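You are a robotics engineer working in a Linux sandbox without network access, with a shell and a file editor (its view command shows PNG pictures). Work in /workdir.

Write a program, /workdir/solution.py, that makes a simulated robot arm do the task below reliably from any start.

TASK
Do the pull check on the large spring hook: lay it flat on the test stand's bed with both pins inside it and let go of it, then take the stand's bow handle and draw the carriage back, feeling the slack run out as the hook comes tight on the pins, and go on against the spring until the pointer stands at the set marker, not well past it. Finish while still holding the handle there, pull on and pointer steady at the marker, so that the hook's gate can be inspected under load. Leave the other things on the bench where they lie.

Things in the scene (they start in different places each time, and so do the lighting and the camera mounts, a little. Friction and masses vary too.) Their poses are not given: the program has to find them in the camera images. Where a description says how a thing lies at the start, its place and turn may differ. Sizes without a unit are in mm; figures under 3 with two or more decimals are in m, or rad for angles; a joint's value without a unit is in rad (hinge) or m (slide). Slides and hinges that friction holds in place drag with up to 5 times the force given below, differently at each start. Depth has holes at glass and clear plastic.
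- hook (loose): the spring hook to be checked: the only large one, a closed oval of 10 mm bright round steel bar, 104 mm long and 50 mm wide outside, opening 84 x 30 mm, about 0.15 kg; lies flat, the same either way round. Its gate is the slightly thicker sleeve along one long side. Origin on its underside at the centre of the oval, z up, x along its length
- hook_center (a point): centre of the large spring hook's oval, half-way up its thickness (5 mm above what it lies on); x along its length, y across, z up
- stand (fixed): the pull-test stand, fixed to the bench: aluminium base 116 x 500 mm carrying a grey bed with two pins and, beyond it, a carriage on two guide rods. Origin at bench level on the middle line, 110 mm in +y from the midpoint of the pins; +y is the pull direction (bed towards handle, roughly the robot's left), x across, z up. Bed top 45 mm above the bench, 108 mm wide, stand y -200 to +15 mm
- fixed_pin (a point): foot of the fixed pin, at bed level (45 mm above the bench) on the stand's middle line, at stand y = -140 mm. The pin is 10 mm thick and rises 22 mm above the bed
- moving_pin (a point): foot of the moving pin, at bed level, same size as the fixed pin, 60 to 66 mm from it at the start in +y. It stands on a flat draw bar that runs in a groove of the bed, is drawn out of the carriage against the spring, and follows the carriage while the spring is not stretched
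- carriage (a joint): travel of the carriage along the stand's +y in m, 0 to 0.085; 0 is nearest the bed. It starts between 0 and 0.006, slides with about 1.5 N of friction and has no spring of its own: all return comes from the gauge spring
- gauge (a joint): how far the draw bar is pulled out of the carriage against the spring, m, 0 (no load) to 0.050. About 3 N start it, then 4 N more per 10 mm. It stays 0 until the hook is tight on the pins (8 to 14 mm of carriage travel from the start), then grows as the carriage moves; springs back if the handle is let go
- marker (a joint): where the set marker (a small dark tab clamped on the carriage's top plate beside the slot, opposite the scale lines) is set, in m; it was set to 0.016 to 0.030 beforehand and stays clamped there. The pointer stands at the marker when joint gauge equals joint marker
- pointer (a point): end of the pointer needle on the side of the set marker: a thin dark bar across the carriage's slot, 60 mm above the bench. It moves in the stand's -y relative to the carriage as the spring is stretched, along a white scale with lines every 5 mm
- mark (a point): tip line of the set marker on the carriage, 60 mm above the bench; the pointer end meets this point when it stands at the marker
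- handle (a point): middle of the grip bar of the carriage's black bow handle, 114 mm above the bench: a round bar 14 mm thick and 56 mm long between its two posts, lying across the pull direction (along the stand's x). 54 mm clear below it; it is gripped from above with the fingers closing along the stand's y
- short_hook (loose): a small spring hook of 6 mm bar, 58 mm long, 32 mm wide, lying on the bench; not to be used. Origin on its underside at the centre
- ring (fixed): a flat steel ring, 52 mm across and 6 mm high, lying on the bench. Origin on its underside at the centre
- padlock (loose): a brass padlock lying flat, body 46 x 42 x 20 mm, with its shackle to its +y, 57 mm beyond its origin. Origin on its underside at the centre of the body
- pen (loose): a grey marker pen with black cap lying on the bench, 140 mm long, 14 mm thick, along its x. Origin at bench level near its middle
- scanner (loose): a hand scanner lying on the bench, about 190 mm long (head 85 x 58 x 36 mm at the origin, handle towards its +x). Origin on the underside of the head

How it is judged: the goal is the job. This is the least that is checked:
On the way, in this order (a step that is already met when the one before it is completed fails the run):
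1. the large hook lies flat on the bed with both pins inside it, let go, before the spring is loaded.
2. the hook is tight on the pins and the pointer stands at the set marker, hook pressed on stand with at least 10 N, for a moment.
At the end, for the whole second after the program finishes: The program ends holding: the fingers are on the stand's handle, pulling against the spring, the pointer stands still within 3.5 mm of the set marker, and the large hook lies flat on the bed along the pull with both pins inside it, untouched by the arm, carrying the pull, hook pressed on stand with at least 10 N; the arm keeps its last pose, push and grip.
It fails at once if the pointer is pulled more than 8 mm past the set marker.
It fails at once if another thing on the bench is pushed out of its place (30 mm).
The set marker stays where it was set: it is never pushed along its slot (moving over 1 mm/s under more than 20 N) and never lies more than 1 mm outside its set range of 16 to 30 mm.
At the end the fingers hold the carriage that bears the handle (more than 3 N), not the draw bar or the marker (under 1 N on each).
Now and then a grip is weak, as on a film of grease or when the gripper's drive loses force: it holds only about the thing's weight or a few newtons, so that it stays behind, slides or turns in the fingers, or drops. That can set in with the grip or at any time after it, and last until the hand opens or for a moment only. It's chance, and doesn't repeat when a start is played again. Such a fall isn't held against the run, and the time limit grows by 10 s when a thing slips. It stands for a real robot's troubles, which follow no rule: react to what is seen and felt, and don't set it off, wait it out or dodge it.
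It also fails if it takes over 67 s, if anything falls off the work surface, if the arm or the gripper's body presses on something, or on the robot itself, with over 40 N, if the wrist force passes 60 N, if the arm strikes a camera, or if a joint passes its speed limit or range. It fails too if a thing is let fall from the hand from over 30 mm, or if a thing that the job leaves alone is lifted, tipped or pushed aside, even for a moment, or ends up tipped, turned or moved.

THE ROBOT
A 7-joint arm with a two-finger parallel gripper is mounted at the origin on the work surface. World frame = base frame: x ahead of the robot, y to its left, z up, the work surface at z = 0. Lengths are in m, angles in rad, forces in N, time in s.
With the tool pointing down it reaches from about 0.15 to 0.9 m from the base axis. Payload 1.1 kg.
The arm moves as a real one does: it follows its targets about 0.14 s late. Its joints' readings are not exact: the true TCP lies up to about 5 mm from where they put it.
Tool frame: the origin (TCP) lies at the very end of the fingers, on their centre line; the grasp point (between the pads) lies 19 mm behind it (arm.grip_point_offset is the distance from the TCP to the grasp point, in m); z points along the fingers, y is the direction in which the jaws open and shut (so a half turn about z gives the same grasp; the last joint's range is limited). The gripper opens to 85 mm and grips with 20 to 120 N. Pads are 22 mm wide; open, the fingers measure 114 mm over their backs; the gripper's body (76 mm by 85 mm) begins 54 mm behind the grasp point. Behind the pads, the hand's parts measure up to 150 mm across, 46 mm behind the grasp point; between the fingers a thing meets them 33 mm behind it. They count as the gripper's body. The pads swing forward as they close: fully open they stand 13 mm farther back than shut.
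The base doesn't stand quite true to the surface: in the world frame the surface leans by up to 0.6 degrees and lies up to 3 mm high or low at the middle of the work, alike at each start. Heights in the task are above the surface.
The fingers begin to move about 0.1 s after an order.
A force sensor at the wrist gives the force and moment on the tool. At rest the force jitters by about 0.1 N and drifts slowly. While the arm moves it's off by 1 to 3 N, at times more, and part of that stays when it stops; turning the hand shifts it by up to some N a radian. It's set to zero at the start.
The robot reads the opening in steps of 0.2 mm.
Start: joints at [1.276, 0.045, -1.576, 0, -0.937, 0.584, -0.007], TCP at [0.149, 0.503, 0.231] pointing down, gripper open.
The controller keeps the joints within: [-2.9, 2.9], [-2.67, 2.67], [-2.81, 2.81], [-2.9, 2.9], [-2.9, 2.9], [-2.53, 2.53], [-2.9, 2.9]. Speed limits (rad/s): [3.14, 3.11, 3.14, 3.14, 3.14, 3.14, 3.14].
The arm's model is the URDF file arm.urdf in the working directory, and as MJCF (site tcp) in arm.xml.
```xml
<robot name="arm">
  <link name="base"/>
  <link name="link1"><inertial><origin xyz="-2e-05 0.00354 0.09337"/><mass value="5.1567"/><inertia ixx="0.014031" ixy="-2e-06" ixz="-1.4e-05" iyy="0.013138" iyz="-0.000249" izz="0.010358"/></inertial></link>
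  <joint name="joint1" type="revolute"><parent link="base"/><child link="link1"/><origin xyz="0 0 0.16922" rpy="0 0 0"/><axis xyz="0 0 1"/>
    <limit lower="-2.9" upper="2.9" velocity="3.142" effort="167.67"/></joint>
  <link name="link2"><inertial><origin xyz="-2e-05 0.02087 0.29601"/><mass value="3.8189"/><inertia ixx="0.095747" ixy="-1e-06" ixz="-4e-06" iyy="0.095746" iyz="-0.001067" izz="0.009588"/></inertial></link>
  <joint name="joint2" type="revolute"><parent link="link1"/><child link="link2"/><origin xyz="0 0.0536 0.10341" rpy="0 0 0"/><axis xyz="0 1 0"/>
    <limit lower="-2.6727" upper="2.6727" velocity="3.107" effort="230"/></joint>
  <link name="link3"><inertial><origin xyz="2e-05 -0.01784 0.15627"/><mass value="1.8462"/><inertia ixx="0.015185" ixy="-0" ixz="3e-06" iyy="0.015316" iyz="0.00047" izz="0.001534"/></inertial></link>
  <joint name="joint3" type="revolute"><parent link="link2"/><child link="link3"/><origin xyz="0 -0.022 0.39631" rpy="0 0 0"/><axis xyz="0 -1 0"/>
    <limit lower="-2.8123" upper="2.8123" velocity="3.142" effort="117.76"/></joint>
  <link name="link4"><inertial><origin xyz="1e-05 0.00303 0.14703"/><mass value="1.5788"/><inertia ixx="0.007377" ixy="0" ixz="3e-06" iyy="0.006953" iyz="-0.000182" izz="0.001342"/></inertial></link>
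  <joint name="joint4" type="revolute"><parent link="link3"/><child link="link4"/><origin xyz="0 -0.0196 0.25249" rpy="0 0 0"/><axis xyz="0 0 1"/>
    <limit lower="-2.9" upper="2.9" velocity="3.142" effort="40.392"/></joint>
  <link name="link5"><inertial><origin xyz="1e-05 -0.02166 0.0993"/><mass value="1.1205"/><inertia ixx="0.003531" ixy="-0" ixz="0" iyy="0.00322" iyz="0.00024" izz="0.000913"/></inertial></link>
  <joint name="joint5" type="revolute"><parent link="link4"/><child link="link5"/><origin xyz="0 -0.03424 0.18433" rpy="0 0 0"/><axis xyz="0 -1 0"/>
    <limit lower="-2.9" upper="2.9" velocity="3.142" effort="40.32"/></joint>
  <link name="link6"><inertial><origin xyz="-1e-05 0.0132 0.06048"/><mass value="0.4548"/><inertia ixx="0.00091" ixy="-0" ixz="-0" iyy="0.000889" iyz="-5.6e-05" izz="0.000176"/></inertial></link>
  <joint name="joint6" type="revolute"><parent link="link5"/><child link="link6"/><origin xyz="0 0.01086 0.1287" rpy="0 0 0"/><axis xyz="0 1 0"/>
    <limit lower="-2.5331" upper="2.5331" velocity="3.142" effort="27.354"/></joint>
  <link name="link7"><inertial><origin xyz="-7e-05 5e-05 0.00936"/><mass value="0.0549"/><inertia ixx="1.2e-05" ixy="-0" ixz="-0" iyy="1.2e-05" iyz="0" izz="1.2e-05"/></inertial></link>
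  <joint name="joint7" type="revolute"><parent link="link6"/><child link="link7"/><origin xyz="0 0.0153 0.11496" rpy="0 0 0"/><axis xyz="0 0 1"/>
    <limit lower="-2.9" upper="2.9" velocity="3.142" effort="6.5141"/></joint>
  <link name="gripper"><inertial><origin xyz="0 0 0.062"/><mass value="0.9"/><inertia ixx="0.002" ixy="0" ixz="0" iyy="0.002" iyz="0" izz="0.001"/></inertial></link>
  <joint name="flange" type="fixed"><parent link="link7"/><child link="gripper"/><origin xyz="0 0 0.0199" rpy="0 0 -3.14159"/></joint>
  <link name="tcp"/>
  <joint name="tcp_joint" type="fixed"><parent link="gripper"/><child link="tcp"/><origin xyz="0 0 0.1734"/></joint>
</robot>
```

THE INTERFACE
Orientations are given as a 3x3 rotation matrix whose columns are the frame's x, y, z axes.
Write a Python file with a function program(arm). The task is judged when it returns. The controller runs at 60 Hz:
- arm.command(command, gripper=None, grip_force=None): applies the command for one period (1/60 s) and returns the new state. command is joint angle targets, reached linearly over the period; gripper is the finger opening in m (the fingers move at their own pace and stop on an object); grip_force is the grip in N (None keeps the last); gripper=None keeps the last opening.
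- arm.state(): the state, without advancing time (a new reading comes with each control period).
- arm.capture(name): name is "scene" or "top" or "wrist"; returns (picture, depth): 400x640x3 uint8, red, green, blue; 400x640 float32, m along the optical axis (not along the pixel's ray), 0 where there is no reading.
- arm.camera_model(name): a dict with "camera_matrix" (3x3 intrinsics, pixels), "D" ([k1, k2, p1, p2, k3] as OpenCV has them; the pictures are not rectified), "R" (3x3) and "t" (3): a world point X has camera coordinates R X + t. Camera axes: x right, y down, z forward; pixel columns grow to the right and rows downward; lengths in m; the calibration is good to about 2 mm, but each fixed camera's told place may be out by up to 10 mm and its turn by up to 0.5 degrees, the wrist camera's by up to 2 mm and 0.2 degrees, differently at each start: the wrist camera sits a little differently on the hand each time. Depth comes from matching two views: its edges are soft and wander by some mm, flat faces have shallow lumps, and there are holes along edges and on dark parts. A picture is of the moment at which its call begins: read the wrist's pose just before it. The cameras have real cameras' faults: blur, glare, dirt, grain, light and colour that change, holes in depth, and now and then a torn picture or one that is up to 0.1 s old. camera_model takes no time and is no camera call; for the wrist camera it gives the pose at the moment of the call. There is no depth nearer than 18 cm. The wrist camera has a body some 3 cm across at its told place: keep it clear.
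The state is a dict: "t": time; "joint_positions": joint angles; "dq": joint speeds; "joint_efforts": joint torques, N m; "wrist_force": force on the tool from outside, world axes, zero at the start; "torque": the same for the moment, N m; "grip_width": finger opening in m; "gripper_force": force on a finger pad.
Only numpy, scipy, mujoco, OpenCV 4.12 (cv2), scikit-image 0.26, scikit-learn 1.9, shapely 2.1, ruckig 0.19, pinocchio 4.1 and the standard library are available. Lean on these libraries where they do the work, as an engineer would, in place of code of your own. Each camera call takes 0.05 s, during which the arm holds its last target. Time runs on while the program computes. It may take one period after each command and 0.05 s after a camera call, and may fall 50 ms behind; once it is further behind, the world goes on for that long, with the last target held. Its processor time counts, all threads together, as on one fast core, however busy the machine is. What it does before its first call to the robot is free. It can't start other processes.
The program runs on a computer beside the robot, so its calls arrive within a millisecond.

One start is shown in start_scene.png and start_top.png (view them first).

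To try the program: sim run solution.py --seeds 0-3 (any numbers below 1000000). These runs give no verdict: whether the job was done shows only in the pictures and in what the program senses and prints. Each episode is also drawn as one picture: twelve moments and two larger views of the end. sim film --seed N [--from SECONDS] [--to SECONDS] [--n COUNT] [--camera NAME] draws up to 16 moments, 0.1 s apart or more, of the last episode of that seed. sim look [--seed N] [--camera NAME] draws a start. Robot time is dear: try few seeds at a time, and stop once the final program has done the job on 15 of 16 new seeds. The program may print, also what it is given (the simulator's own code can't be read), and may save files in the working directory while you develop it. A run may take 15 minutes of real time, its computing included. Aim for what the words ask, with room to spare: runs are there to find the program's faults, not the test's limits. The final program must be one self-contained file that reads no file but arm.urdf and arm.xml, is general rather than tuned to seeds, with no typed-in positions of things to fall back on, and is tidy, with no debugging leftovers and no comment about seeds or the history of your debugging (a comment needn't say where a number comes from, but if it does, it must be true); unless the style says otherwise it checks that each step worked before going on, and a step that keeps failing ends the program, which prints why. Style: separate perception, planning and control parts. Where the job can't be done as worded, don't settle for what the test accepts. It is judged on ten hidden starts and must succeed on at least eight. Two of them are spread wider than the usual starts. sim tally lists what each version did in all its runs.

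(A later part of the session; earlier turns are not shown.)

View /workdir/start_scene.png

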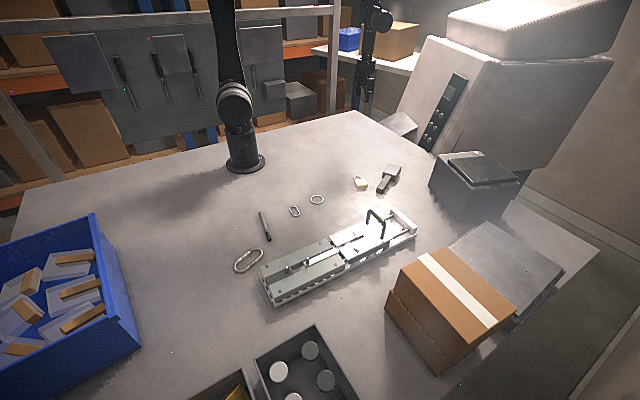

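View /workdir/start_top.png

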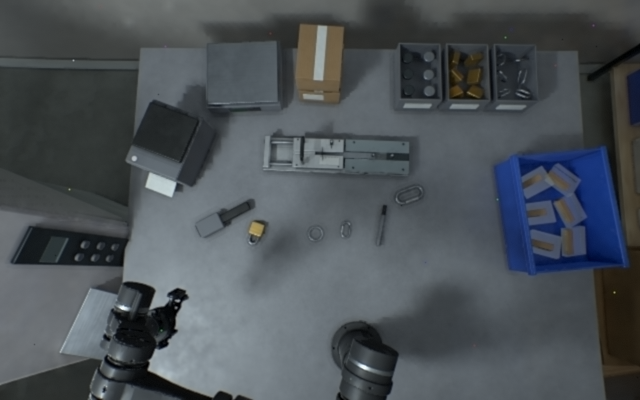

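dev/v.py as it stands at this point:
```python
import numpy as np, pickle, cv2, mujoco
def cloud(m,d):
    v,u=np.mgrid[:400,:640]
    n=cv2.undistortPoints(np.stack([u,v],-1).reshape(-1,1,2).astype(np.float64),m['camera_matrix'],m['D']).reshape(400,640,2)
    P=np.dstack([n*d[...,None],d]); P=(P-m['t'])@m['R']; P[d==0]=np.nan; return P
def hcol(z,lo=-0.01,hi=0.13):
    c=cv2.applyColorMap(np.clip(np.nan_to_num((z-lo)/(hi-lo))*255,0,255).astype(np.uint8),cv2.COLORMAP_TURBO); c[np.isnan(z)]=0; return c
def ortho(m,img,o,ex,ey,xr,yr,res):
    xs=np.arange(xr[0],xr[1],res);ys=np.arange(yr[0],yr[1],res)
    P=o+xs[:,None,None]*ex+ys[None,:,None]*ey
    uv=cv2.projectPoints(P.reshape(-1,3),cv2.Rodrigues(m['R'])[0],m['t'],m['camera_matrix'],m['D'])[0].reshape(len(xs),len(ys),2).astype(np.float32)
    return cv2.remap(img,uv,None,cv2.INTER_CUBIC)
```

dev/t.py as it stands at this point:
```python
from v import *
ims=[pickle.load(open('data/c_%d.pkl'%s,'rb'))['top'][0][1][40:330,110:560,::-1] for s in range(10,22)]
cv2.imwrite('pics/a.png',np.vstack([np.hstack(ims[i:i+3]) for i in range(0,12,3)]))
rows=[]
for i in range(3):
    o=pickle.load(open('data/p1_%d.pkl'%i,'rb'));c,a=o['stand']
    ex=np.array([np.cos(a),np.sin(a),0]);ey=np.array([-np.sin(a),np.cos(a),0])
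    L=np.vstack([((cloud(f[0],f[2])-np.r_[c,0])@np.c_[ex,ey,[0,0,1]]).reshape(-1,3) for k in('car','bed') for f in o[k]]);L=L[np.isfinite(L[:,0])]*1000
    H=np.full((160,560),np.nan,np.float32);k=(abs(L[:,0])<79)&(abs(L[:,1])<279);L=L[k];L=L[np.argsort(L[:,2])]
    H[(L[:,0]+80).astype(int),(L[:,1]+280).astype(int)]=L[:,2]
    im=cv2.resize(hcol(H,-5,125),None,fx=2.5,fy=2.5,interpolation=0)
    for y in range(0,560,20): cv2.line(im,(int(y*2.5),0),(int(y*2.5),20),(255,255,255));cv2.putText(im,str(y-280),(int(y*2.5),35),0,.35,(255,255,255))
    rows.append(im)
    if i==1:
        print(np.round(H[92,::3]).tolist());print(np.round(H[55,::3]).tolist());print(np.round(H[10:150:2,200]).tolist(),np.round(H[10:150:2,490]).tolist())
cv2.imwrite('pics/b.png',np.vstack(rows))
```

```bash
cd /workdir; cat > solution.py <<'E'
"""Pull check of the large spring hook.

The hook is laid over the two pins of the test stand, then the stand's handle
is drawn back until the pointer stands at the set marker, and held there.

Parts: perception (pictures to poses), planning (poses to hand and joint
paths), control (moving and feeling) and the job that strings them together.
Lengths are in m, forces in N, poses are 4x4 matrices in the world frame.
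"""
from dataclasses import dataclass

import cv2
import mujoco
import numpy as np
from scipy import ndimage
from scipy.interpolate import CubicSpline
from scipy.optimize import least_squares
from scipy.spatial.transform import Rotation

cv2.setNumThreads(1)

MM = 1e-3
PERIOD = 1 / 60
TIME_LIMIT = 67.0

# The hook: a round bar bent along an oval centre line.
BAR_RADIUS = 5 * MM
OVAL_RADIUS = 20 * MM
OVAL_HALF_STRAIGHT = 27 * MM

# The stand, in its own frame, with the carriage at travel 0.
BED_TOP = 45 * MM
PLATE_TOP = 54 * MM
POINTER_TOP = 59 * MM
HANDLE_HEIGHT = 114 * MM
HANDLE_THICKNESS = 14 * MM
FIXED_PIN_Y = -140 * MM
PINS_MID_Y = -110 * MM
POINTER_Y = 90 * MM
HANDLE_Y = 155 * MM
PIN_RADIUS = 5 * MM
PIN_HEIGHT = 22 * MM
PIN_SPAN_LOOSE = 60 * MM
PIN_SPAN_TIGHT = 74 * MM
MARKER_RANGE = (16 * MM, 30 * MM)
SPRING_PRELOAD = 3.0
SPRING_RATE = 400.0
# Blocks of its outline from above: half width, y from, y to, top.
STAND_BLOCKS = np.array([[58, -205, 295, 21], [54, -200, 15, 45], [50, 20, 190, 54],
                         [56, 272, 288, 55], [40, 150, 165, 100]]) * MM

# The hand.
OPEN_WIDTH = 85 * MM
CAMERA_IN_TOOL = np.array([75, 8, -142]) * MM
HOOK_GRIP_FORCE = 50.0
HANDLE_GRIP_FORCE = 80.0


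class StepFailed(Exception):
    """A step did not have the effect it should have had."""


class GripSlipped(StepFailed):
    """The fingers no longer hold what they took."""


def make_pose(position, x_axis, z_axis=(0, 0, 1)):
    """Pose with the given z axis, and its x axis as near the given one as can be."""
    z = np.asarray(z_axis, float) / np.linalg.norm(z_axis)
    y = np.cross(z, x_axis)
    y /= np.linalg.norm(y)
    pose = np.eye(4)
    pose[:3] = np.column_stack([np.cross(y, z), y, z, position])
    return pose


def offset(x=0.0, y=0.0, z=0.0, yaw=0.0):
    return make_pose((x, y, z), (np.cos(yaw), np.sin(yaw), 0))


def to_local(pose, points):
    return (points - pose[:3, 3]) @ pose[:3, :3]


def to_world(pose, points):
    return np.asarray(points) @ pose[:3, :3].T + pose[:3, 3]


# ---------------------------------------------------------------- perception

class View:
    """A burst of pictures from a camera at rest, merged by their median."""

    def __init__(self, model, frames, max_depth_step):
        self.model = model
        greys = [cv2.cvtColor(picture.astype(np.float32), cv2.COLOR_RGB2GRAY)
                 for picture, _ in frames]
        self.grey = np.median(greys, axis=0)
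        depths = np.sort([np.where(depth > 0, depth, np.inf) for _, depth in frames], axis=0)
        count = np.isfinite(depths).sum(axis=0)
        middle = np.stack([np.maximum(count - 1, 0) // 2, count // 2])
        depth = np.take_along_axis(depths, middle, axis=0).mean(axis=0)

        # Depth is smeared across steps and along the rims of large holes.
        seen = count > 0
        square = np.ones((3, 3), np.uint8)
        step = cv2.dilate(np.where(seen, depth, 0), square) - cv2.erode(np.minimum(depth, 9), square)
        holes = cv2.morphologyEx(np.uint8(~seen), cv2.MORPH_OPEN, np.ones((15, 15), np.uint8))
        good = seen & (step < max_depth_step) & (cv2.dilate(holes, square, iterations=4) == 0)
        rows, columns = np.nonzero(good)
        rays = cv2.undistortPoints(np.column_stack([columns, rows]).astype(np.float32)[:, None],
                                   model["camera_matrix"], model["D"])[:, 0]
        in_camera = np.column_stack([rays, np.ones(len(rays))]) * depth[good][:, None]
        self.points = (in_camera - model["t"]) @ model["R"]


class Grid:
    """A raster on the xy plane of a pose; rows run along x, columns along y."""

    def __init__(self, pose, x_range, y_range, cell):
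        self.pose, self.cell = pose, cell
        self.xs = np.arange(*x_range, cell)
        self.ys = np.arange(*y_range, cell)
        self.x, self.y = np.meshgrid(self.xs, self.ys, indexing="ij")

    def cells(self, points):
        """Which points lie over the grid, and their rows, columns and heights."""
        local = to_local(self.pose, points)
        index = np.rint((local[:, :2] - (self.xs[0], self.ys[0])) / self.cell).astype(int)
        inside = ((index >= 0) & (index < self.x.shape)).all(axis=1)
        return inside, index[inside, 0], index[inside, 1], local[inside, 2]

    def heights(self, view):
        """Mean height in each cell; empty cells take their nearest neighbour's."""
        _, rows, columns, z = self.cells(view.points)
        if len(z) < 100:
            raise StepFailed("the camera gives no depth there")
        flat = np.ravel_multi_index((rows, columns), self.x.shape)
        count = np.bincount(flat, minlength=self.x.size).reshape(self.x.shape)
        total = np.bincount(flat, z, self.x.size).reshape(self.x.shape)
        nearest = ndimage.distance_transform_edt(count == 0, return_distances=False,
                                                 return_indices=True)
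        return (total / np.maximum(count, 1))[tuple(nearest)].astype(np.float32)

    def picture(self, view):
        """The view's grey picture, rectified onto the grid's plane."""
        model = view.model
        world = to_world(self.pose, np.dstack([self.x, self.y, np.zeros_like(self.x)]))
        camera = world @ model["R"].T + model["t"]
        rays = camera[..., :2] / np.maximum(camera[..., 2:], 0.01)
        radius2 = np.minimum((rays ** 2).sum(axis=-1, keepdims=True), 2.0)
        k1, k2, _, _, k3 = model["D"]
        matrix = model["camera_matrix"]
        rays *= 1 + radius2 * (k1 + radius2 * (k2 + radius2 * k3))
        pixels = rays * np.diag(matrix)[:2] + matrix[:2, 2]
        return cv2.remap(view.grey, pixels.astype(np.float32), None, cv2.INTER_CUBIC,
                         borderMode=cv2.BORDER_REPLICATE)

    def pose_at(self, row, column, yaw=0.0):
        return self.pose @ offset(self.xs[row], self.ys[column], yaw=yaw)


def settle_on_surface(pose, points, height, band):
    """Lift and tilt a pose so that the flat face among the points lies at the given height."""
    local = to_local(pose, points[::5])
    local = local[np.abs(local[:, 2] - height) < band]
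    if len(local) < 100:
        raise StepFailed("no flat surface where one was expected")
    design = np.column_stack([local[:, :2], np.ones(len(local))])
    error = local[:, 2] - np.median(local[:, 2])
    for _ in range(5):
        keep = np.abs(error) <= 3 * np.median(np.abs(error))
        plane = np.linalg.lstsq(design[keep], local[keep, 2], rcond=None)[0]
        error = local[:, 2] - design @ plane
    return pose @ make_pose((0, 0, plane[2] - height), (1, 0, 0), (-plane[0], -plane[1], 1))


def match_turned(image, shape, half_size, cell, yaws):
    """Correlation of an image with shape(x, y), for each turn and each centre cell."""
    pad = np.ceil(np.asarray(half_size) / cell).astype(int)
    x, y = np.mgrid[-pad[0]:pad[0] + 1, -pad[1]:pad[1] + 1] * cell
    padded = np.pad(image.astype(np.float32), pad[:, None], mode="edge")
    scores = []
    for yaw in yaws:
        c, s = np.cos(yaw), np.sin(yaw)
        template = shape(c * x + s * y, c * y - s * x).astype(np.float32)
        scores.append(cv2.matchTemplate(padded, template, cv2.TM_CCORR))
    return np.array(scores)


def find_bench(view):
    """The bench plane as a fixed camera sees it."""
    x, y, _ = view.points.T
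    return settle_on_surface(np.eye(4), view.points[(x > 0.15) & (x < 0.8) & (np.abs(y) < 0.45)],
                             0.0, 30 * MM)


def stand_outline(x, y):
    """The stand's heights about its middle, with a rim of bare bench; zero mean, unit norm."""
    y = y + STAND_BLOCKS[0, 1:3].mean()
    heights = np.zeros_like(x)
    for half_width, y_from, y_to, top in STAND_BLOCKS:
        heights[(np.abs(x) <= half_width) & (y >= y_from) & (y <= y_to)] = top
    half_width, y_from, y_to, _ = STAND_BLOCKS[0]
    rim = 25 * MM
    used = (np.abs(x) <= half_width + rim) & (y >= y_from - rim) & (y <= y_to + rim)
    heights = (heights - heights[used].mean()) * used
    return heights / (heights ** 2).sum()


def find_stand(view):
    """Rough pose of the stand from the top camera."""
    grid = Grid(find_bench(view), (0.15, 1.0), (-0.6, 0.7), 5 * MM)
    heights = grid.heights(view)
    tall = ndimage.binary_opening(heights > 70 * MM, np.ones((7, 7)))
    heights = np.clip(heights, 0, 0.1)
    yaws = np.radians(np.arange(-60, 61, 2))
    scores = match_turned(np.where(tall, 0, heights), stand_outline, (0.29, 0.29), grid.cell, yaws)
    turn, row, column = np.unravel_index(scores.argmax(), scores.shape)
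    if scores.max() < 0.55:
        raise StepFailed("the stand is not seen")
    return grid.pose_at(row, column, yaws[turn]) @ offset(y=-STAND_BLOCKS[0, 1:3].mean())


def oval_offset(x, y):
    """Signed distance from the hook's centre line in the hook's plane, positive outside."""
    return np.hypot(np.maximum(np.abs(x) - OVAL_HALF_STRAIGHT, 0), y) - OVAL_RADIUS


def hook_outline(x, y):
    """Positive on the bar, negative inside and around it; zero mean."""
    distance = oval_offset(x, y)
    used = distance < 15 * MM
    bar = np.exp(-0.5 * (distance / (3.5 * MM)) ** 2)
    bar = (bar - bar[used].mean()) * used
    return bar / (bar ** 2).sum()


def narrow_relief(heights, cell):
    """Height of narrow things above what they lie on."""
    size = int(21 * MM / cell) | 1
    disc = cv2.getStructuringElement(cv2.MORPH_ELLIPSE, (size, size))
    return cv2.morphologyEx(cv2.GaussianBlur(heights, (0, 0), 0.8), cv2.MORPH_TOPHAT, disc)


def hook_candidates(top, scene, count=3):
    """Rough poses of the most hook-like things in the fixed cameras, best first."""
    yaws = np.radians(np.arange(0, 180, 12))
    total = 0
    for view in (scene, top):
        grid = Grid(find_bench(view) @ offset(z=BAR_RADIUS), (0.15, 0.85), (-0.6, 0.6), 3 * MM)
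        heights = grid.heights(view)
        grey = np.uint8(np.clip(grid.picture(view), 0, 255))
        contrast = np.abs(grey - cv2.medianBlur(grey, 13).astype(np.float32))
        level = np.percentile(contrast, 90) + 1
        evidence = (contrast / (contrast + level)
                    + np.minimum(narrow_relief(heights, grid.cell) / (10 * MM), 1))
        scores = match_turned(evidence, hook_outline, (0.065, 0.065), grid.cell, yaws)
        scores *= ndimage.uniform_filter(np.abs(heights + BAR_RADIUS), 21) < 20 * MM
        # The two cameras disagree a little about where things are.
        total = total + (ndimage.maximum_filter(scores, (1, 13, 13)) if view is scene else scores)
    candidates = []
    for _ in range(count):
        turn, row, column = np.unravel_index(total.argmax(), total.shape)
        candidates.append(grid.pose_at(row, column, yaws[turn]))
        total[:, np.hypot(grid.x - grid.xs[row], grid.y - grid.ys[column]) < 70 * MM] = -np.inf
    return candidates


def bar_distance(hook, points):
    """Distance of points from the centre line of the hook's bar."""
    x, y, z = to_local(hook, points).T
    return np.hypot(oval_offset(x, y), z)


def find_hook(view, near):
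    """Pose of the hook's centre from a wrist view, whether it lies flat or leans; or None."""
    grid = Grid(offset(*near[:2]), (-0.18, 0.18), (-0.18, 0.18), 1.5 * MM)
    relief = narrow_relief(grid.heights(view), grid.cell)
    yaws = np.radians(np.arange(0, 180, 7.5))
    scores = match_turned(np.minimum(relief / (7 * MM), 1), hook_outline, (0.065, 0.065),
                          grid.cell, yaws)
    turn, row, column = np.unravel_index(scores.argmax(), scores.shape)
    guess = grid.pose_at(row, column, yaws[turn])

    inside, rows, columns, _ = grid.cells(view.points)
    points = view.points[inside][relief[rows, columns] > 5 * MM]
    x, y, _ = to_local(guess, points).T
    points = points[np.abs(oval_offset(x, y)) < 10 * MM][::3]
    if scores.max() < 0.35 or len(points) < 150:
        return None
    local = to_local(guess, points)
    design = np.column_stack([local[:, :2], np.ones(len(local))])
    plane = least_squares(lambda p: design @ p - local[:, 2], [0, 0, np.median(local[:, 2])],
                          loss="soft_l1", f_scale=2 * MM).x
    guess = guess @ make_pose((0, 0, plane[2] - 0.7 * BAR_RADIUS), (1, 0, 0),
                              (-plane[0], -plane[1], 1))

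    def moved(change):
        step = offset(*change[:3])
        step[:3, :3] = Rotation.from_rotvec(change[3:]).as_matrix()
        return guess @ step

    hook = moved(least_squares(lambda p: bar_distance(moved(p), points) - BAR_RADIUS, np.zeros(6),
                               loss="cauchy", f_scale=1.5 * MM, x_scale=[1, 1, 1, 25, 25, 25],
                               max_nfev=25).x)
    x, y, _ = to_local(hook, points[bar_distance(hook, points) < BAR_RADIUS + 2 * MM]).T
    sectors = np.histogram(np.arctan2(2 * y, x), 24, (-np.pi, np.pi))[0]
    return hook if (sectors >= 3).mean() >= 0.75 else None


def align_with_edges(stand, view, top, y_range):
    """Level a stand pose on the face at height top, and centre it between that face's sides."""
    x, y, _ = to_local(stand, view.points).T
    face = (np.abs(x) > 15 * MM) & (np.abs(x) < 45 * MM) & (y > y_range[0]) & (y < y_range[1])
    stand = settle_on_surface(stand, view.points[face], top, 15 * MM)
    x, y, z = to_local(stand, view.points).T
    face = (np.abs(z - top) < 4 * MM) & (np.abs(x) < 90 * MM)
    x, y = x[face], y[face]
    middles = []
    for row in np.arange(*y_range, 4 * MM):
        across = x[np.abs(y - row) < 2 * MM]
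        if len(across) > 100:
            left, right = np.percentile(across, (0.5, 99.5))
            if 92 * MM < right - left < 114 * MM:
                middles.append((row, (left + right) / 2))
    if len(middles) < 12:
        raise StepFailed("the stand's sides are not seen")
    rows, middles = np.transpose(middles)
    slope, shift = least_squares(lambda p: np.polyval(p, rows) - middles, [0, np.median(middles)],
                                 loss="soft_l1", f_scale=0.5 * MM).x
    return stand @ offset(x=shift, yaw=-np.arctan(slope))


def find_pins(view, stand):
    """The stand's pose refined on bed and pins, and the distance between the pins."""
    stand = align_with_edges(stand, view, BED_TOP, (-185 * MM, 0.0))
    local = to_local(stand, view.points)
    tops = local[(np.abs(local[:, 2] - BED_TOP - PIN_HEIGHT) < 5 * MM)
                 & (np.abs(local[:, 0]) < 12 * MM), :2]
    pins = []
    for y_from, y_to in ((-170 * MM, PINS_MID_Y), (PINS_MID_Y, -40 * MM)):
        top = tops[(tops[:, 1] > y_from) & (tops[:, 1] < y_to)]
        if len(top) < 20:
            raise StepFailed("the pins are not seen")
        spread = np.linalg.norm(top - np.median(top, axis=0), axis=1)
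        pins.append(top[spread <= max(8 * MM, np.median(spread))].mean(axis=0))
    fixed, moving = pins
    span = moving[1] - fixed[1]
    if not PIN_SPAN_LOOSE - 4 * MM < span < PIN_SPAN_TIGHT + 3 * MM:
        raise StepFailed(f"the pins seem {span / MM:.0f} mm apart")
    return stand @ offset((fixed[0] + moving[0]) / 2, fixed[1] - FIXED_PIN_Y), span


def lies_around_pins(hook, stand, span):
    """Whether the hook lies flat on the bed with both pins inside it."""
    pins = to_world(stand, [(0, FIXED_PIN_Y, BED_TOP), (0, FIXED_PIN_Y + span, BED_TOP)])
    x, y, _ = to_local(hook, pins).T
    height = to_local(stand, hook[:3, 3])[2] - BED_TOP - BAR_RADIUS
    return (abs(height) < 3.5 * MM and hook[:3, 2] @ stand[:3, 2] > np.cos(np.radians(4))
            and oval_offset(x, y).max() < -BAR_RADIUS)


def find_carriage(view, stand):
    """The stand's pose moved along with the carriage, so that the handle is at HANDLE_Y."""
    stand = align_with_edges(stand, view, PLATE_TOP, (30 * MM, 140 * MM))
    x, y, z = to_local(stand, view.points).T
    crest = (np.abs(x) < 25 * MM) & (np.abs(z - HANDLE_HEIGHT - 5 * MM) < 5 * MM)
    crest &= np.abs(y - HANDLE_Y) < 40 * MM
    if crest.sum() < 100:
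        raise StepFailed("the handle is not seen")
    return stand @ offset(y=np.percentile(y[crest], (5, 95)).mean() - HANDLE_Y)


def dark_line(grid, picture, x_range, y_range, width):
    """Place along y of the darkest line of the given width in a strip of a rectified picture."""
    strip = picture[(grid.xs >= x_range[0]) & (grid.xs <= x_range[1])]
    profile = ndimage.gaussian_filter1d(strip.mean(axis=0), width / 3 / grid.cell)
    ground = ndimage.grey_closing(profile, int((width + 4 * MM) / grid.cell) | 1)
    darkness = (1 - (profile + 0.5) / (ground + 0.5)) * (grid.ys > y_range[0]) * (grid.ys < y_range[1])
    peak = darkness.argmax()
    if darkness[peak] < 0.08:
        raise StepFailed("the gauge cannot be read")
    runs, _ = ndimage.label(darkness > 0.6 * darkness[peak])
    line = runs == runs[peak]
    return np.average(grid.ys[line], weights=darkness[line])


def raised_block(grid, heights, x_range, y_range, width):
    """Place along y of a block of the given width that stands above a strip of a height map."""
    profile = heights[(grid.xs >= x_range[0]) & (grid.xs <= x_range[1])].mean(axis=0)
    response = -ndimage.gaussian_filter1d(profile, width / 2.5 / grid.cell, order=2)
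    window = (grid.ys > y_range[0]) & (grid.ys < y_range[1])
    return grid.ys[window][response[window].argmax()]


def read_gauge(view, carriage):
    """Places of pointer and marker along the carriage's y.

    Depth tells the parts from their shadows; the picture then places them finely.
    """
    grid = Grid(carriage @ offset(z=POINTER_TOP), (-10 * MM, 50 * MM), (30 * MM, 115 * MM), 0.4 * MM)
    heights, picture = grid.heights(view), grid.picture(view)
    around = np.array([-2.5, 2.5]) * MM
    pointer = raised_block(grid, heights, (-4 * MM, 4 * MM), (45 * MM, 100 * MM), 10 * MM)
    pointer = dark_line(grid, picture, (8 * MM, 16 * MM), pointer + around, 1.5 * MM)
    marker = raised_block(grid, heights, (30 * MM, 46 * MM), (50 * MM, 84 * MM), 11 * MM)
    marker = dark_line(grid, picture, (24.5 * MM, 27.5 * MM), marker + 1.6 * around, 3 * MM)
    return pointer, marker


# ------------------------------------------------------------------ planning

class Kinematics:
    def __init__(self, rest):
        self.model = mujoco.MjModel.from_xml_path("arm.xml")
        self.data = mujoco.MjData(self.model)
        self.rest = rest.copy()
        self.limits = self.model.jnt_range[:, 1] - 0.05

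    def forward(self, q):
        self.data.qpos[:] = q
        mujoco.mj_kinematics(self.model, self.data)
        pose = np.eye(4)
        pose[:3, :3] = self.data.site_xmat[0].reshape(3, 3)
        pose[:3, 3] = self.data.site_xpos[0]
        return pose

    def skeleton(self, q):
        """Points along the arm, from the base to the fingertips."""
        tip = self.forward(q)[:3, 3]
        corners = np.vstack([self.data.xpos, tip])
        return np.linspace(corners[:-1], corners[1:], 6).reshape(-1, 3)

    def inverse(self, pose, q):
        """Joints for a tool pose, near q, with the spare freedom drawn to the rest posture."""
        q = q.copy()
        jacobian = np.zeros((6, 7))
        for iteration in range(40):
            now = self.forward(q)
            error = np.r_[pose[:3, 3] - now[:3, 3],
                          Rotation.from_matrix(pose[:3, :3] @ now[:3, :3].T).as_rotvec()]
            if iteration and np.abs(error).max() < 1e-5:
                if (np.abs(q) > self.limits).any():
                    break
                return q
            mujoco.mj_comPos(self.model, self.data)
            mujoco.mj_jacSite(self.model, self.data, jacobian[:3], jacobian[3:], 0)
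            drift = np.zeros(7)
            if iteration == 0:
                drift[2:5] = 0.01 * (self.rest - q)[2:5]
            q += drift + np.linalg.pinv(jacobian, 1e-4) @ (error - jacobian @ drift)
        raise StepFailed("the pose is out of reach")

    def line(self, q, goal):
        """Joint path, as a function of progress 0..1, that takes the tool straight to goal."""
        start = self.forward(q)
        yaw = heading(goal) - heading(start)
        rest = Rotation.from_matrix(offset(yaw=-yaw)[:3, :3] @ goal[:3, :3] @ start[:3, :3].T)
        length = np.linalg.norm(goal[:3, 3] - start[:3, 3])
        knots = np.linspace(0, 1, 3 + int(length / 0.03 + abs(yaw) / 0.2))
        joints = [q]
        for u in knots[1:]:
            pose = offset(*(start + u * (goal - start))[:3, 3], yaw=u * yaw)
            pose[:3, :3] @= Rotation.from_rotvec(u * rest.as_rotvec()).as_matrix() @ start[:3, :3]
            joints.append(self.inverse(pose, joints[-1]))
        return CubicSpline(knots, joints), length


def heading(tool):
    """Yaw of the tool's x axis, counted so that turning between two never winds the wrist up."""
    bearing = np.arctan2(tool[1, 3], tool[0, 3])
    return bearing + (np.arctan2(tool[1, 0], tool[0, 0]) - bearing + np.pi) % (2 * np.pi) - np.pi


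def wrist_turn(tool):
    """Roughly the last joint's angle for a tool pose that points down."""
    return np.arctan2(tool[1, 3], tool[0, 3]) - heading(tool)


def from_above(pose):
    """Tool pose at a pose's origin, pointing down its z axis, with the same x axis."""
    return pose @ np.diag([1.0, -1.0, -1.0, 1.0])


def backed_off(tool, distance):
    return tool @ offset(z=-distance)


def pad_setback(width):
    """How far the fingertips stand behind the TCP at an opening: they swing on a link."""
    link, pivot = 57.2 * MM, 5.5 * MM
    return np.sqrt(link ** 2 - pivot ** 2) - np.sqrt(link ** 2 - (width / 2 - pivot) ** 2)


def viewing_pose(target, distance=90 * MM):
    """Tool pose that has a target pose's origin under the wrist camera, clear of the fingers."""
    return from_above(target @ offset(-35 * MM, CAMERA_IN_TOOL[1], distance))


def fixed_obstacles(view, skeleton):
    """Points of the things on the bench, without the arm."""
    points = view.points[(view.points[:, 2] > 15 * MM) & (np.hypot(*view.points[:, :2].T) < 1.0)]
    for point in skeleton:
        points = points[np.linalg.norm(points - point, axis=1) > 0.14]
    return points


def safe_height(obstacles, start, goal):
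    """Lowest TCP height at which the hand clears the obstacles between two places."""
    way = goal[:2] - start[:2]
    relative = obstacles[:, :2] - start[:2]
    progress = np.clip(relative @ way / max(way @ way, 1e-9), 0, 1)
    distance = np.linalg.norm(relative - progress[:, None] * way, axis=1)
    under_fingers = obstacles[distance < 70 * MM, 2]
    under_hand = obstacles[distance < 115 * MM, 2] - 55 * MM
    return np.r_[under_fingers, under_hand, 20 * MM].max() + 30 * MM


def hand_clearance(tool, width, points):
    """Distance from points to the hand and camera and to the space above them."""
    x, y, z = to_local(tool, points).T
    finger = width / 2 + 7 * MM
    # Columns open towards the wrist: centre x, centre y, half x, half y, start behind the TCP.
    columns = [(0, side * finger, 11 * MM, 7.5 * MM, 0) for side in (-1, 1)]
    columns += [(0, 0, 20 * MM, finger + 15 * MM, 42 * MM), (0, 0, 38 * MM, finger + 26 * MM, 62 * MM),
                (*CAMERA_IN_TOOL[:2], 25 * MM, 25 * MM, -CAMERA_IN_TOOL[2] - 25 * MM)]
    distance = np.min([np.max([np.abs(x - cx) - hx, np.abs(y - cy) - hy, z + start], axis=0)
                       for cx, cy, hx, hy, start in columns], axis=0)
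    return np.partition(np.r_[distance, np.ones(6)], 5)[5]


@dataclass
class Grasp:
    """A grip on the hook: where in the hook's frame, and the openings before and after."""
    place: np.ndarray
    opening: float
    width: float

    def tool(self, hook):
        """Tool pose at which the closed fingertips are level with the hook's underside."""
        return from_above(hook @ self.place @ offset(z=-BAR_RADIUS - pad_setback(self.width)))


def choose_grasp(hook, points, preferred_heading):
    """The best grip with room for the hand: across the whole hook, or else on one side bar."""
    local = to_local(hook, points)
    points = points[(local[:, 2] > -0.5 * MM) & (np.hypot(*local[:, :2].T) < 0.14)
                    & (bar_distance(hook, points) > BAR_RADIUS + 5 * MM)][::2]
    kinds = [(0, 2 * (OVAL_RADIUS + BAR_RADIUS), 66 * MM, 0)]
    kinds += [(side * OVAL_RADIUS, 2 * BAR_RADIUS, 22 * MM, 2 * MM) for side in (-1, 1)]
    options = []
    for across, width, opening, penalty in kinds:
        for along in (0, -10 * MM, 10 * MM):
            for yaw in (0, np.pi):
                grasp = Grasp(offset(along, across, yaw=yaw), opening, width)
                tool = grasp.tool(hook)
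                if abs(wrist_turn(tool)) < 2.6:
                    room = hand_clearance(tool, opening, points)
                    merit = (min(room, 6 * MM) - penalty - 0.1 * abs(along)
                             - 0.2 * MM * abs(heading(tool) - preferred_heading))
                    options.append((merit, room, grasp))
    _, room, grasp = max(options, key=lambda option: option[0])
    if room < 0:
        raise StepFailed("there is no room to grip the hook")
    return grasp


# ------------------------------------------------------------------- control

class Robot:
    """Moves the tool along straight lines while watching force and grip."""

    LAG = 0.14
    JOINT_SPEED = 1.9

    def __init__(self, arm):
        self.arm = arm
        self.state = arm.state()
        self.target = self.state["joint_positions"].copy()
        self.kinematics = Kinematics(self.target)
        self.forces = [self.state["wrist_force"]]
        self.held = None

    @property
    def time(self):
        return self.arm.state()["t"]

    @property
    def tool(self):
        return self.kinematics.forward(self.state["joint_positions"])

    @property
    def aim(self):
        return self.kinematics.forward(self.target)

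    def force(self, periods=3):
        return np.mean(self.forces[-periods:], axis=0)

    def step(self, target, **gripper):
        self.target = target
        self.state = self.arm.command(target, **gripper)
        self.forces.append(self.state["wrist_force"])

    def grip_holds(self):
        if self.held is None:
            return True
        width, force = self.held
        return (abs(self.state["grip_width"] - width) < 3 * MM
                and self.state["gripper_force"] > 0.25 * force)

    def check_grip(self):
        if not self.grip_holds():
            self.held = None
            raise GripSlipped(f"the grip gave way (opening {self.state['grip_width'] / MM:.0f} mm, "
                              f"{self.state['gripper_force']:.0f} N)")

    def wait(self, seconds):
        for _ in range(round(seconds / PERIOD)):
            self.step(self.target)
        self.check_grip()

    def move(self, goal, speed=0.35, max_force=25.0):
        """A smooth straight move; it brakes and fails on a collision or a lost grip."""
        path, length = self.kinematics.line(self.target, goal)
        sweep = np.abs(path(np.linspace(0, 1, 20), 1)).max()
        if sweep < 1e-3:
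            return
        duration = max(length / speed, 1.875 * sweep / self.JOINT_SPEED,
                       1.7 * np.sqrt(length), 0.65 * np.sqrt(sweep), 0.2)
        start_force = self.force()
        phase, rate, bumped = 0.0, 1.0, False
        while phase < 1 and rate > 0:
            phase = min(phase + rate * PERIOD / duration, 1)
            self.step(path(phase ** 3 * (10 - 15 * phase + 6 * phase ** 2)))
            force = self.force(2)
            bumped |= min(np.linalg.norm(force - start_force), np.linalg.norm(force)) > max_force
            if bumped or rate < 1 or not self.grip_holds():
                rate -= 0.3 if bumped else 0.08
        if bumped:
            self.yield_back(path, phase ** 3 * (10 - 15 * phase + 6 * phase ** 2), length)
            raise StepFailed("the hand ran into something")
        self.check_grip()
        if phase < 1:
            self.move(goal, speed, max_force)

    def yield_back(self, path, progress, length):
        for u in np.linspace(progress, max(progress - 20 * MM / max(length, MM), 0), 15):
            self.step(path(u))

    def creep(self, goal, speed, stop):
        """Move at a slow, even pace until stop() holds; returns the tool's pose then, or None."""
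        path, length = self.kinematics.line(self.target, goal)
        steps = max(int(length / speed / PERIOD), 1)
        for i in range(1, steps + round(1.5 * self.LAG / PERIOD)):
            self.step(path(min(i / steps, 1)))
            self.check_grip()
            if stop():
                return self.tool
        return None

    def touch(self, goal, speed, threshold=4.0):
        """Creep along the fingers until they meet something, and stop pressing on it."""
        self.wait(self.LAG + 0.1)
        axis, rest = self.aim[:3, 2], self.force(4)
        contact = self.creep(goal, speed, lambda: (rest - self.force(2)) @ axis > threshold)
        if contact is not None:
            for q in np.linspace(self.target, self.kinematics.inverse(contact, self.target), 3)[1:]:
                self.step(q)
        return contact

    def set_opening(self, width, wait=False):
        self.held = None
        self.step(self.target, gripper=width)
        deadline = self.state["t"] + 1.5
        while wait and abs(self.state["grip_width"] - width) > 1.5 * MM and self.state["t"] < deadline:
            self.step(self.target)

    def grip(self, width, force):
        """Close on something of about the given width."""
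        self.step(self.target, gripper=0.0, grip_force=force)
        widths = []
        while len(widths) < 120 and (len(widths) < 20 or np.ptp(widths[-8:]) > 0.3 * MM):
            self.step(self.target)
            widths.append(self.state["grip_width"])
        if abs(widths[-1] - width) > 4 * MM:
            raise StepFailed(f"the fingers stopped at {widths[-1] / MM:.0f} mm")
        self.held = (widths[-1], force)
        self.check_grip()

    def look(self, camera="wrist", frames=5):
        if camera == "wrist":
            self.wait(self.LAG + 0.2)
        model = self.arm.camera_model(camera)
        return View(model, [self.arm.capture(camera) for _ in range(frames)],
                    10 * MM if camera == "wrist" else 50 * MM)


# ------------------------------------------------------------------- the job

class PullCheck:
    def __init__(self, arm):
        self.robot = Robot(arm)
        self.obstacles = None
        self.stand = None
        self.span = None
        self.leads = []
        self.side = -1

    def say(self, text):
        print(f"{self.robot.time:5.1f} s  {text}")

    def attempt(self, name, action, tries):
        """Repeat a step until it works; give up after too many failures."""
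        for _ in range(tries):
            try:
                return action()
            except StepFailed as failure:
                self.say(f"{name}: {failure}")
        raise StepFailed(f"{name} failed {tries} times")

    def run(self):
        self.attempt("surveying the bench", self.survey, 3)
        self.attempt("finding the pins", self.measure_pins, 3)
        self.attempt("laying the hook", self.lay_hook, 5)
        self.attempt("pulling", self.pull, 4)

    def travel(self, goal):
        """Go to a pose, over whatever is in between."""
        robot = self.robot
        start = robot.aim
        height = safe_height(self.obstacles, start[:3, 3], goal[:3, 3])
        for pose in (start, goal):
            robot.move(offset(z=max(height - pose[2, 3], 0)) @ pose)
        robot.move(goal)

    def look_at(self, target):
        """Wrist view of a target pose, from higher up if something stands in the way."""
        tool = viewing_pose(target)
        tool[2, 3] = max(tool[2, 3], safe_height(self.obstacles, tool[:3, 3], tool[:3, 3]))
        self.travel(tool)
        return self.robot.look()

    def survey(self):
        robot = self.robot
        top, scene = robot.look("top", 3), robot.look("scene", 3)
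        self.stand = find_stand(top)
        self.obstacles = fixed_obstacles(top, robot.kinematics.skeleton(robot.target))
        self.leads = hook_candidates(top, scene)

    def seat(self):
        """Pose of the hook's centre when it lies on the bed, centred on the pins."""
        middle = PINS_MID_Y if self.span is None else FIXED_PIN_Y + self.span / 2
        return self.stand @ offset(0, middle, BED_TOP + BAR_RADIUS, self.side * np.pi / 2)

    def measure_pins(self):
        """The hand is turned as it will be for laying the hook, so its errors are the same."""
        self.stand, self.span = find_pins(self.look_at(self.seat()), self.stand)
        self.say(f"pins found, {self.span / MM:.1f} mm apart")

    def search_hook(self):
        """Follow the leads with the wrist camera; ask the fixed cameras when they run out."""
        robot = self.robot
        if not self.leads:
            self.travel(viewing_pose(self.stand @ offset(y=HANDLE_Y), 0.25))
            self.leads = hook_candidates(robot.look("top", 3), robot.look("scene", 3))
        while self.leads:
            lead = self.leads.pop(0)
            level = make_pose(lead[:3, 3], lead[:3, 0])
            turns = [level, level @ offset(yaw=np.pi)]
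            view = self.look_at(min(turns, key=lambda pose: (
                abs(wrist_turn(pose)) > 2.4, abs(heading(pose) - heading(self.seat())))))
            hook = find_hook(view, lead[:3, 3])
            if hook is not None:
                return hook, view
        raise StepFailed("the hook is not seen")

    def lay_hook(self):
        robot = self.robot
        hook, view = self.search_hook()
        if lies_around_pins(hook, self.stand, self.span):
            return
        self.leads = [hook]
        grasp = choose_grasp(hook, np.vstack([view.points, self.obstacles[self.obstacles[:, 2] > 0.08]]),
                             heading(self.seat()))
        try:
            in_hand = self.pick(hook, grasp)
            self.place(hook, grasp, in_hand)
        finally:
            robot.set_opening(grasp.opening, wait=True)
            robot.move(backed_off(robot.aim, 35 * MM))
        self.leads = [self.seat()]
        self.check_hook()

    def pick(self, hook, grasp):
        """Grip the hook with the fingertips just clear of what it lies on."""
        robot = self.robot
        tool = grasp.tool(hook)
        swing = pad_setback(grasp.opening) - pad_setback(grasp.width)
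        robot.set_opening(grasp.opening)
        self.travel(backed_off(tool, safe_height(self.obstacles, tool[:3, 3], tool[:3, 3]) - tool[2, 3]))
        robot.move(backed_off(tool, 14 * MM - swing))
        contact = robot.touch(backed_off(tool, -swing - 5 * MM), 0.018)
        if contact is not None:
            error = -to_local(tool, contact[:3, 3])[2] + swing
            self.say(f"touch {error / MM:.1f}")
            if error > 5 * MM:
                raise StepFailed("a finger landed on something")
            tool = backed_off(tool, error)
        robot.move(backed_off(tool, 1.5 * MM))
        robot.wait(robot.LAG)
        robot.grip(grasp.width, HOOK_GRIP_FORCE)
        self.say(f"hook gripped, opening {robot.held[0] / MM:.1f} mm")
        return 1.5 * MM

    def place(self, hook, grasp, in_hand):
        """Lower the hook over the pins until it rests on the bed."""
        robot = self.robot
        seat = self.seat() @ np.linalg.inv(offset(yaw=np.arctan2(grasp.place[1, 0], grasp.place[0, 0])))
        tool = backed_off(grasp.tool(seat), in_hand)
        try:
            self.travel(backed_off(tool, PIN_HEIGHT + 12 * MM))
            robot.move(backed_off(tool, PIN_HEIGHT + 4 * MM))
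            contact = robot.touch(backed_off(tool, -6 * MM), 0.02)
        except GripSlipped:
            self.leads = [robot.tool @ offset(z=0), hook]
            raise
        self.say(f"place {None if contact is None else -to_local(tool, contact[:3, 3])[2] / MM}")

    def check_hook(self):
        view = self.look_at(self.seat())
        hook = find_hook(view, self.seat()[:3, 3])
        if hook is None or not lies_around_pins(hook, self.stand, self.span):
            raise StepFailed("the hook does not lie flat around both pins")
        self.say(f"the hook lies around both pins {to_local(self.seat(), hook[:3, 3]) / MM}")

    def pull(self):
        robot = self.robot
        robot.set_opening(50 * MM)
        view = self.look_at(self.stand @ offset(5 * MM, 115 * MM, 80 * MM))
        carriage = find_carriage(view, self.stand)
        pointer, marker = read_gauge(view, carriage)
        self.say(f"gauge {pointer / MM:.1f} {marker / MM:.1f} {to_local(self.stand, carriage[:3, 3]) / MM}")
        setting = pointer - marker
        tool = from_above(carriage @ offset(0, HANDLE_Y + 1 * MM, HANDLE_HEIGHT - 14 * MM))
        self.travel(backed_off(tool, 40 * MM))
        robot.move(tool)
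        robot.wait(robot.LAG)
        robot.grip(HANDLE_THICKNESS, HANDLE_GRIP_FORCE)
        slack = PIN_SPAN_TIGHT - self.span
        for d in (0, slack + 6 * MM, slack + setting - 4 * MM, slack + setting - 1 * MM):
            robot.creep(tool @ offset(y=-d), 0.012, lambda: False)
            view = robot.look(frames=3)
            c = robot.tool @ np.linalg.inv(tool) @ carriage
            self.dbg = c
            p, m = read_gauge(view, c)
            self.say(f"d {d / MM:.1f} p {p / MM:.1f} m {m / MM:.1f} F {robot.force() @ carriage[:3, :3]}")


def program(arm):
    job = PullCheck(arm)
    try:
        job.run()
    except StepFailed as failure:
        job.say(f"giving up: {failure}")
E
cat > dev/t.py <<'E'
import sys,time; sys.path.insert(0,'.')
from v import *
import solution as S
from solution import *
fs=['data/c_%d.pkl'%s for s in range(10,22)]+['data/p1_%d.pkl'%i for i in range(3)]
ims=[]
V=lambda f,st: View(f[0][0],[x[1:3] for x in f],st)
for f in fs:
    o=pickle.load(open(f,'rb'));t=time.process_time()
    top,sc=V(o['top'],.05),V(o['scene'],.05);t1=time.process_time();st=find_stand(top);t2=time.process_time();c=hook_candidates(top,sc);t3=time.process_time()
    print(f,st[:3,3].round(3),np.degrees(np.arctan2(st[1,0],st[0,0])).round(),[x[:2,3].round(3) for x in c],to_local(st,c[0][:3,3]).round(3),np.round([t1-t,t2-t1,t3-t2],2))
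    m=top.model;im=o['top'][0][1][...,::-1].copy()
    pr=lambda P:cv2.projectPoints(P,cv2.Rodrigues(m['R'])[0],m['t'],m['camera_matrix'],m['D'])[0].round().astype(np.int32)
    cv2.polylines(im,[pr(to_world(st,[(-.054,-.2,.045),(.054,-.2,.045),(.054,.288,.045),(-.054,.288,.045)]))],1,(0,255,0))
    for i,h in enumerate(c): cv2.polylines(im,[pr(to_world(h,[(-.05,0,0),(.05,0,0)]))],0,(0,0,255) if i==0 else (255,0,0))
    ims.append(im[60:300,150:520])
    if 'hook' in o:
        v=V(o['bed'],.01);s2,sp=find_pins(v,st);print('  pins',to_local(st,s2[:3,3])*1000,sp)
        v=V(o['car'],.01);ca=find_carriage(v,s2);print('  car',to_local(s2,ca[:3,3])*1000,np.degrees(s2[:3,0]@ca[:3,1]),np.array(read_gauge(v,ca))*1000)
        v=V(o['hook'],.01);t=time.process_time();h=find_hook(v,c[0][:3,3]);print('  hook',h if h is None else h[:3,2:].T.round(4),time.process_time()-t)
cv2.imwrite('pics/a.png',np.vstack([np.hstack((ims+ims[:1])[i:i+4]) for i in range(0,16,4)]))
E
OMP_NUM_THREADS=1 python3 dev/t.py
```

View /workdir/pics/a.png

```text
data/c_10.pkl [ 0.638 -0.035 -0.003] -2.0 [array([ 0.51 , -0.222]), array([ 0.396, -0.084]), array([ 0.327, -0.096])] [-0.122 -0.191  0.005] [0.22 0.23 0.25]
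data/c_11.pkl [ 0.542 -0.11   0.001] -4.0 [array([ 0.387, -0.204]), array([ 0.405, -0.075]), array([ 0.336, -0.087])] [-0.148 -0.105  0.005] [0.2  0.25 0.27]
data/c_12.pkl [ 0.653  0.06  -0.005] -2.0 [array([ 0.396, -0.375]), array([ 0.414, -0.033]), array([0.351, 0.252])] [-0.242 -0.444  0.005] [0.18 0.23 0.26]
data/c_13.pkl [ 0.645 -0.05   0.002] -0.0 [array([ 0.483, -0.324]), array([0.462, 0.051]), array([ 0.465, -0.021])] [-0.162 -0.274  0.005] [0.18 0.22 0.25]
data/c_14.pkl [ 0.674  0.051 -0.   ] 12.0 [array([ 0.372, -0.27 ]), array([ 0.42 , -0.057]), array([0.675, 0.294])] [-0.362 -0.251  0.005] [0.17 0.23 0.26]
data/c_15.pkl [ 0.662  0.005 -0.006] -4.0 [array([ 0.423, -0.168]), array([ 0.399, -0.048]), array([ 0.327, -0.051])] [-0.226 -0.189  0.005] [0.19 0.26 0.24]
data/c_16.pkl [ 0.672  0.    -0.001] 2.0 [array([ 0.483, -0.309]), array([ 0.405, -0.084]), array([0.699, 0.303])] [-0.199 -0.302  0.005] [0.18 0.27 0.27]
data/c_17.pkl [ 0.657 -0.005 -0.003] 2.0 [array([ 0.372, -0.291]), array([ 0.39 , -0.003]), array([0.348, 0.315])] [-0.294 -0.276  0.005] [0.18 0.29 0.27]
data/c_18.pkl [ 0.662  0.08  -0.015] -4.0 [array([ 0.33 , -0.303]), array([ 0.393, -0.108]), array([ 0.801, -0.273])] [-0.304 -0.405  0.005] [0.17 0.26 0.27]
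data/c_19.pkl [ 0.622 -0.045 -0.002] -4.0 [array([ 0.471, -0.222]), array([ 0.387, -0.102]), array([ 0.297, -0.498])] [-0.138 -0.187  0.005] [0.19 0.23 0.24]
data/c_20.pkl [ 0.505 -0.02   0.004] 6.0 [array([ 0.414, -0.237]), array([ 0.375, -0.141]), array([ 0.318, -0.096])] [-0.113 -0.207  0.005] [0.17 0.24 0.28]
data/c_21.pkl [0.527 0.065 0.006] -4.0 [array([ 0.315, -0.366]), array([ 0.366, -0.084]), array([ 0.42 , -0.129])] [-0.181 -0.445  0.005] [0.19 0.23 0.25]
data/p1_0.pkl [ 0.652  0.132 -0.001] 16.0 [array([ 0.525, -0.219]), array([0.645, 0.375]), array([ 0.411, -0.024])] [-0.219 -0.302  0.005] [0.2  0.23 0.26]
  pins [  4.45410819 -17.89318155   4.32296035] 0.06080314774900206
  car [-1.96196983  0.72730725 -0.7541395 ] -0.16068578145444248 [90.59135178 68.99581474]
  hook [[-0.0141  0.0027  0.9999]
 [ 0.5345 -0.2326  0.0063]] 0.14952453500000118
data/p1_1.pkl [0.607 0.035 0.01 ] -4.0 [array([ 0.513, -0.279]), array([0.384, 0.288]), array([ 0.432, -0.096])] [-0.072 -0.32   0.005] [0.18 0.25 0.25]
  pins [-7.05474901 -3.36878895 -8.89227672] 0.062413064461208284
  car [-2.57077683  2.2968967  -0.25745193] 0.1416536829353382 [91.01081887 64.59639812]
  hook [[-0.0027  0.004   1.    ]
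 [ 0.5041 -0.2864  0.0057]] 0.1372004879999995
data/p1_2.pkl [ 0.665 -0.045  0.001] 6.0 [array([ 0.51 , -0.261]), array([ 0.405, -0.123]), array([0.345, 0.27 ])] [-0.176 -0.199  0.005] [0.16 0.22 0.24]
  pins [2.1577239  7.89914809 1.75426414] 0.0594729346791088
  car [-2.08527557 -1.06247819 -0.56908482] -0.21222422935278396 [91.6213739  69.20901377]
  hook [[-0.0023 -0.008   1.    ]
 [ 0.5085 -0.2585  0.0063]] 0.1510604579999999
```

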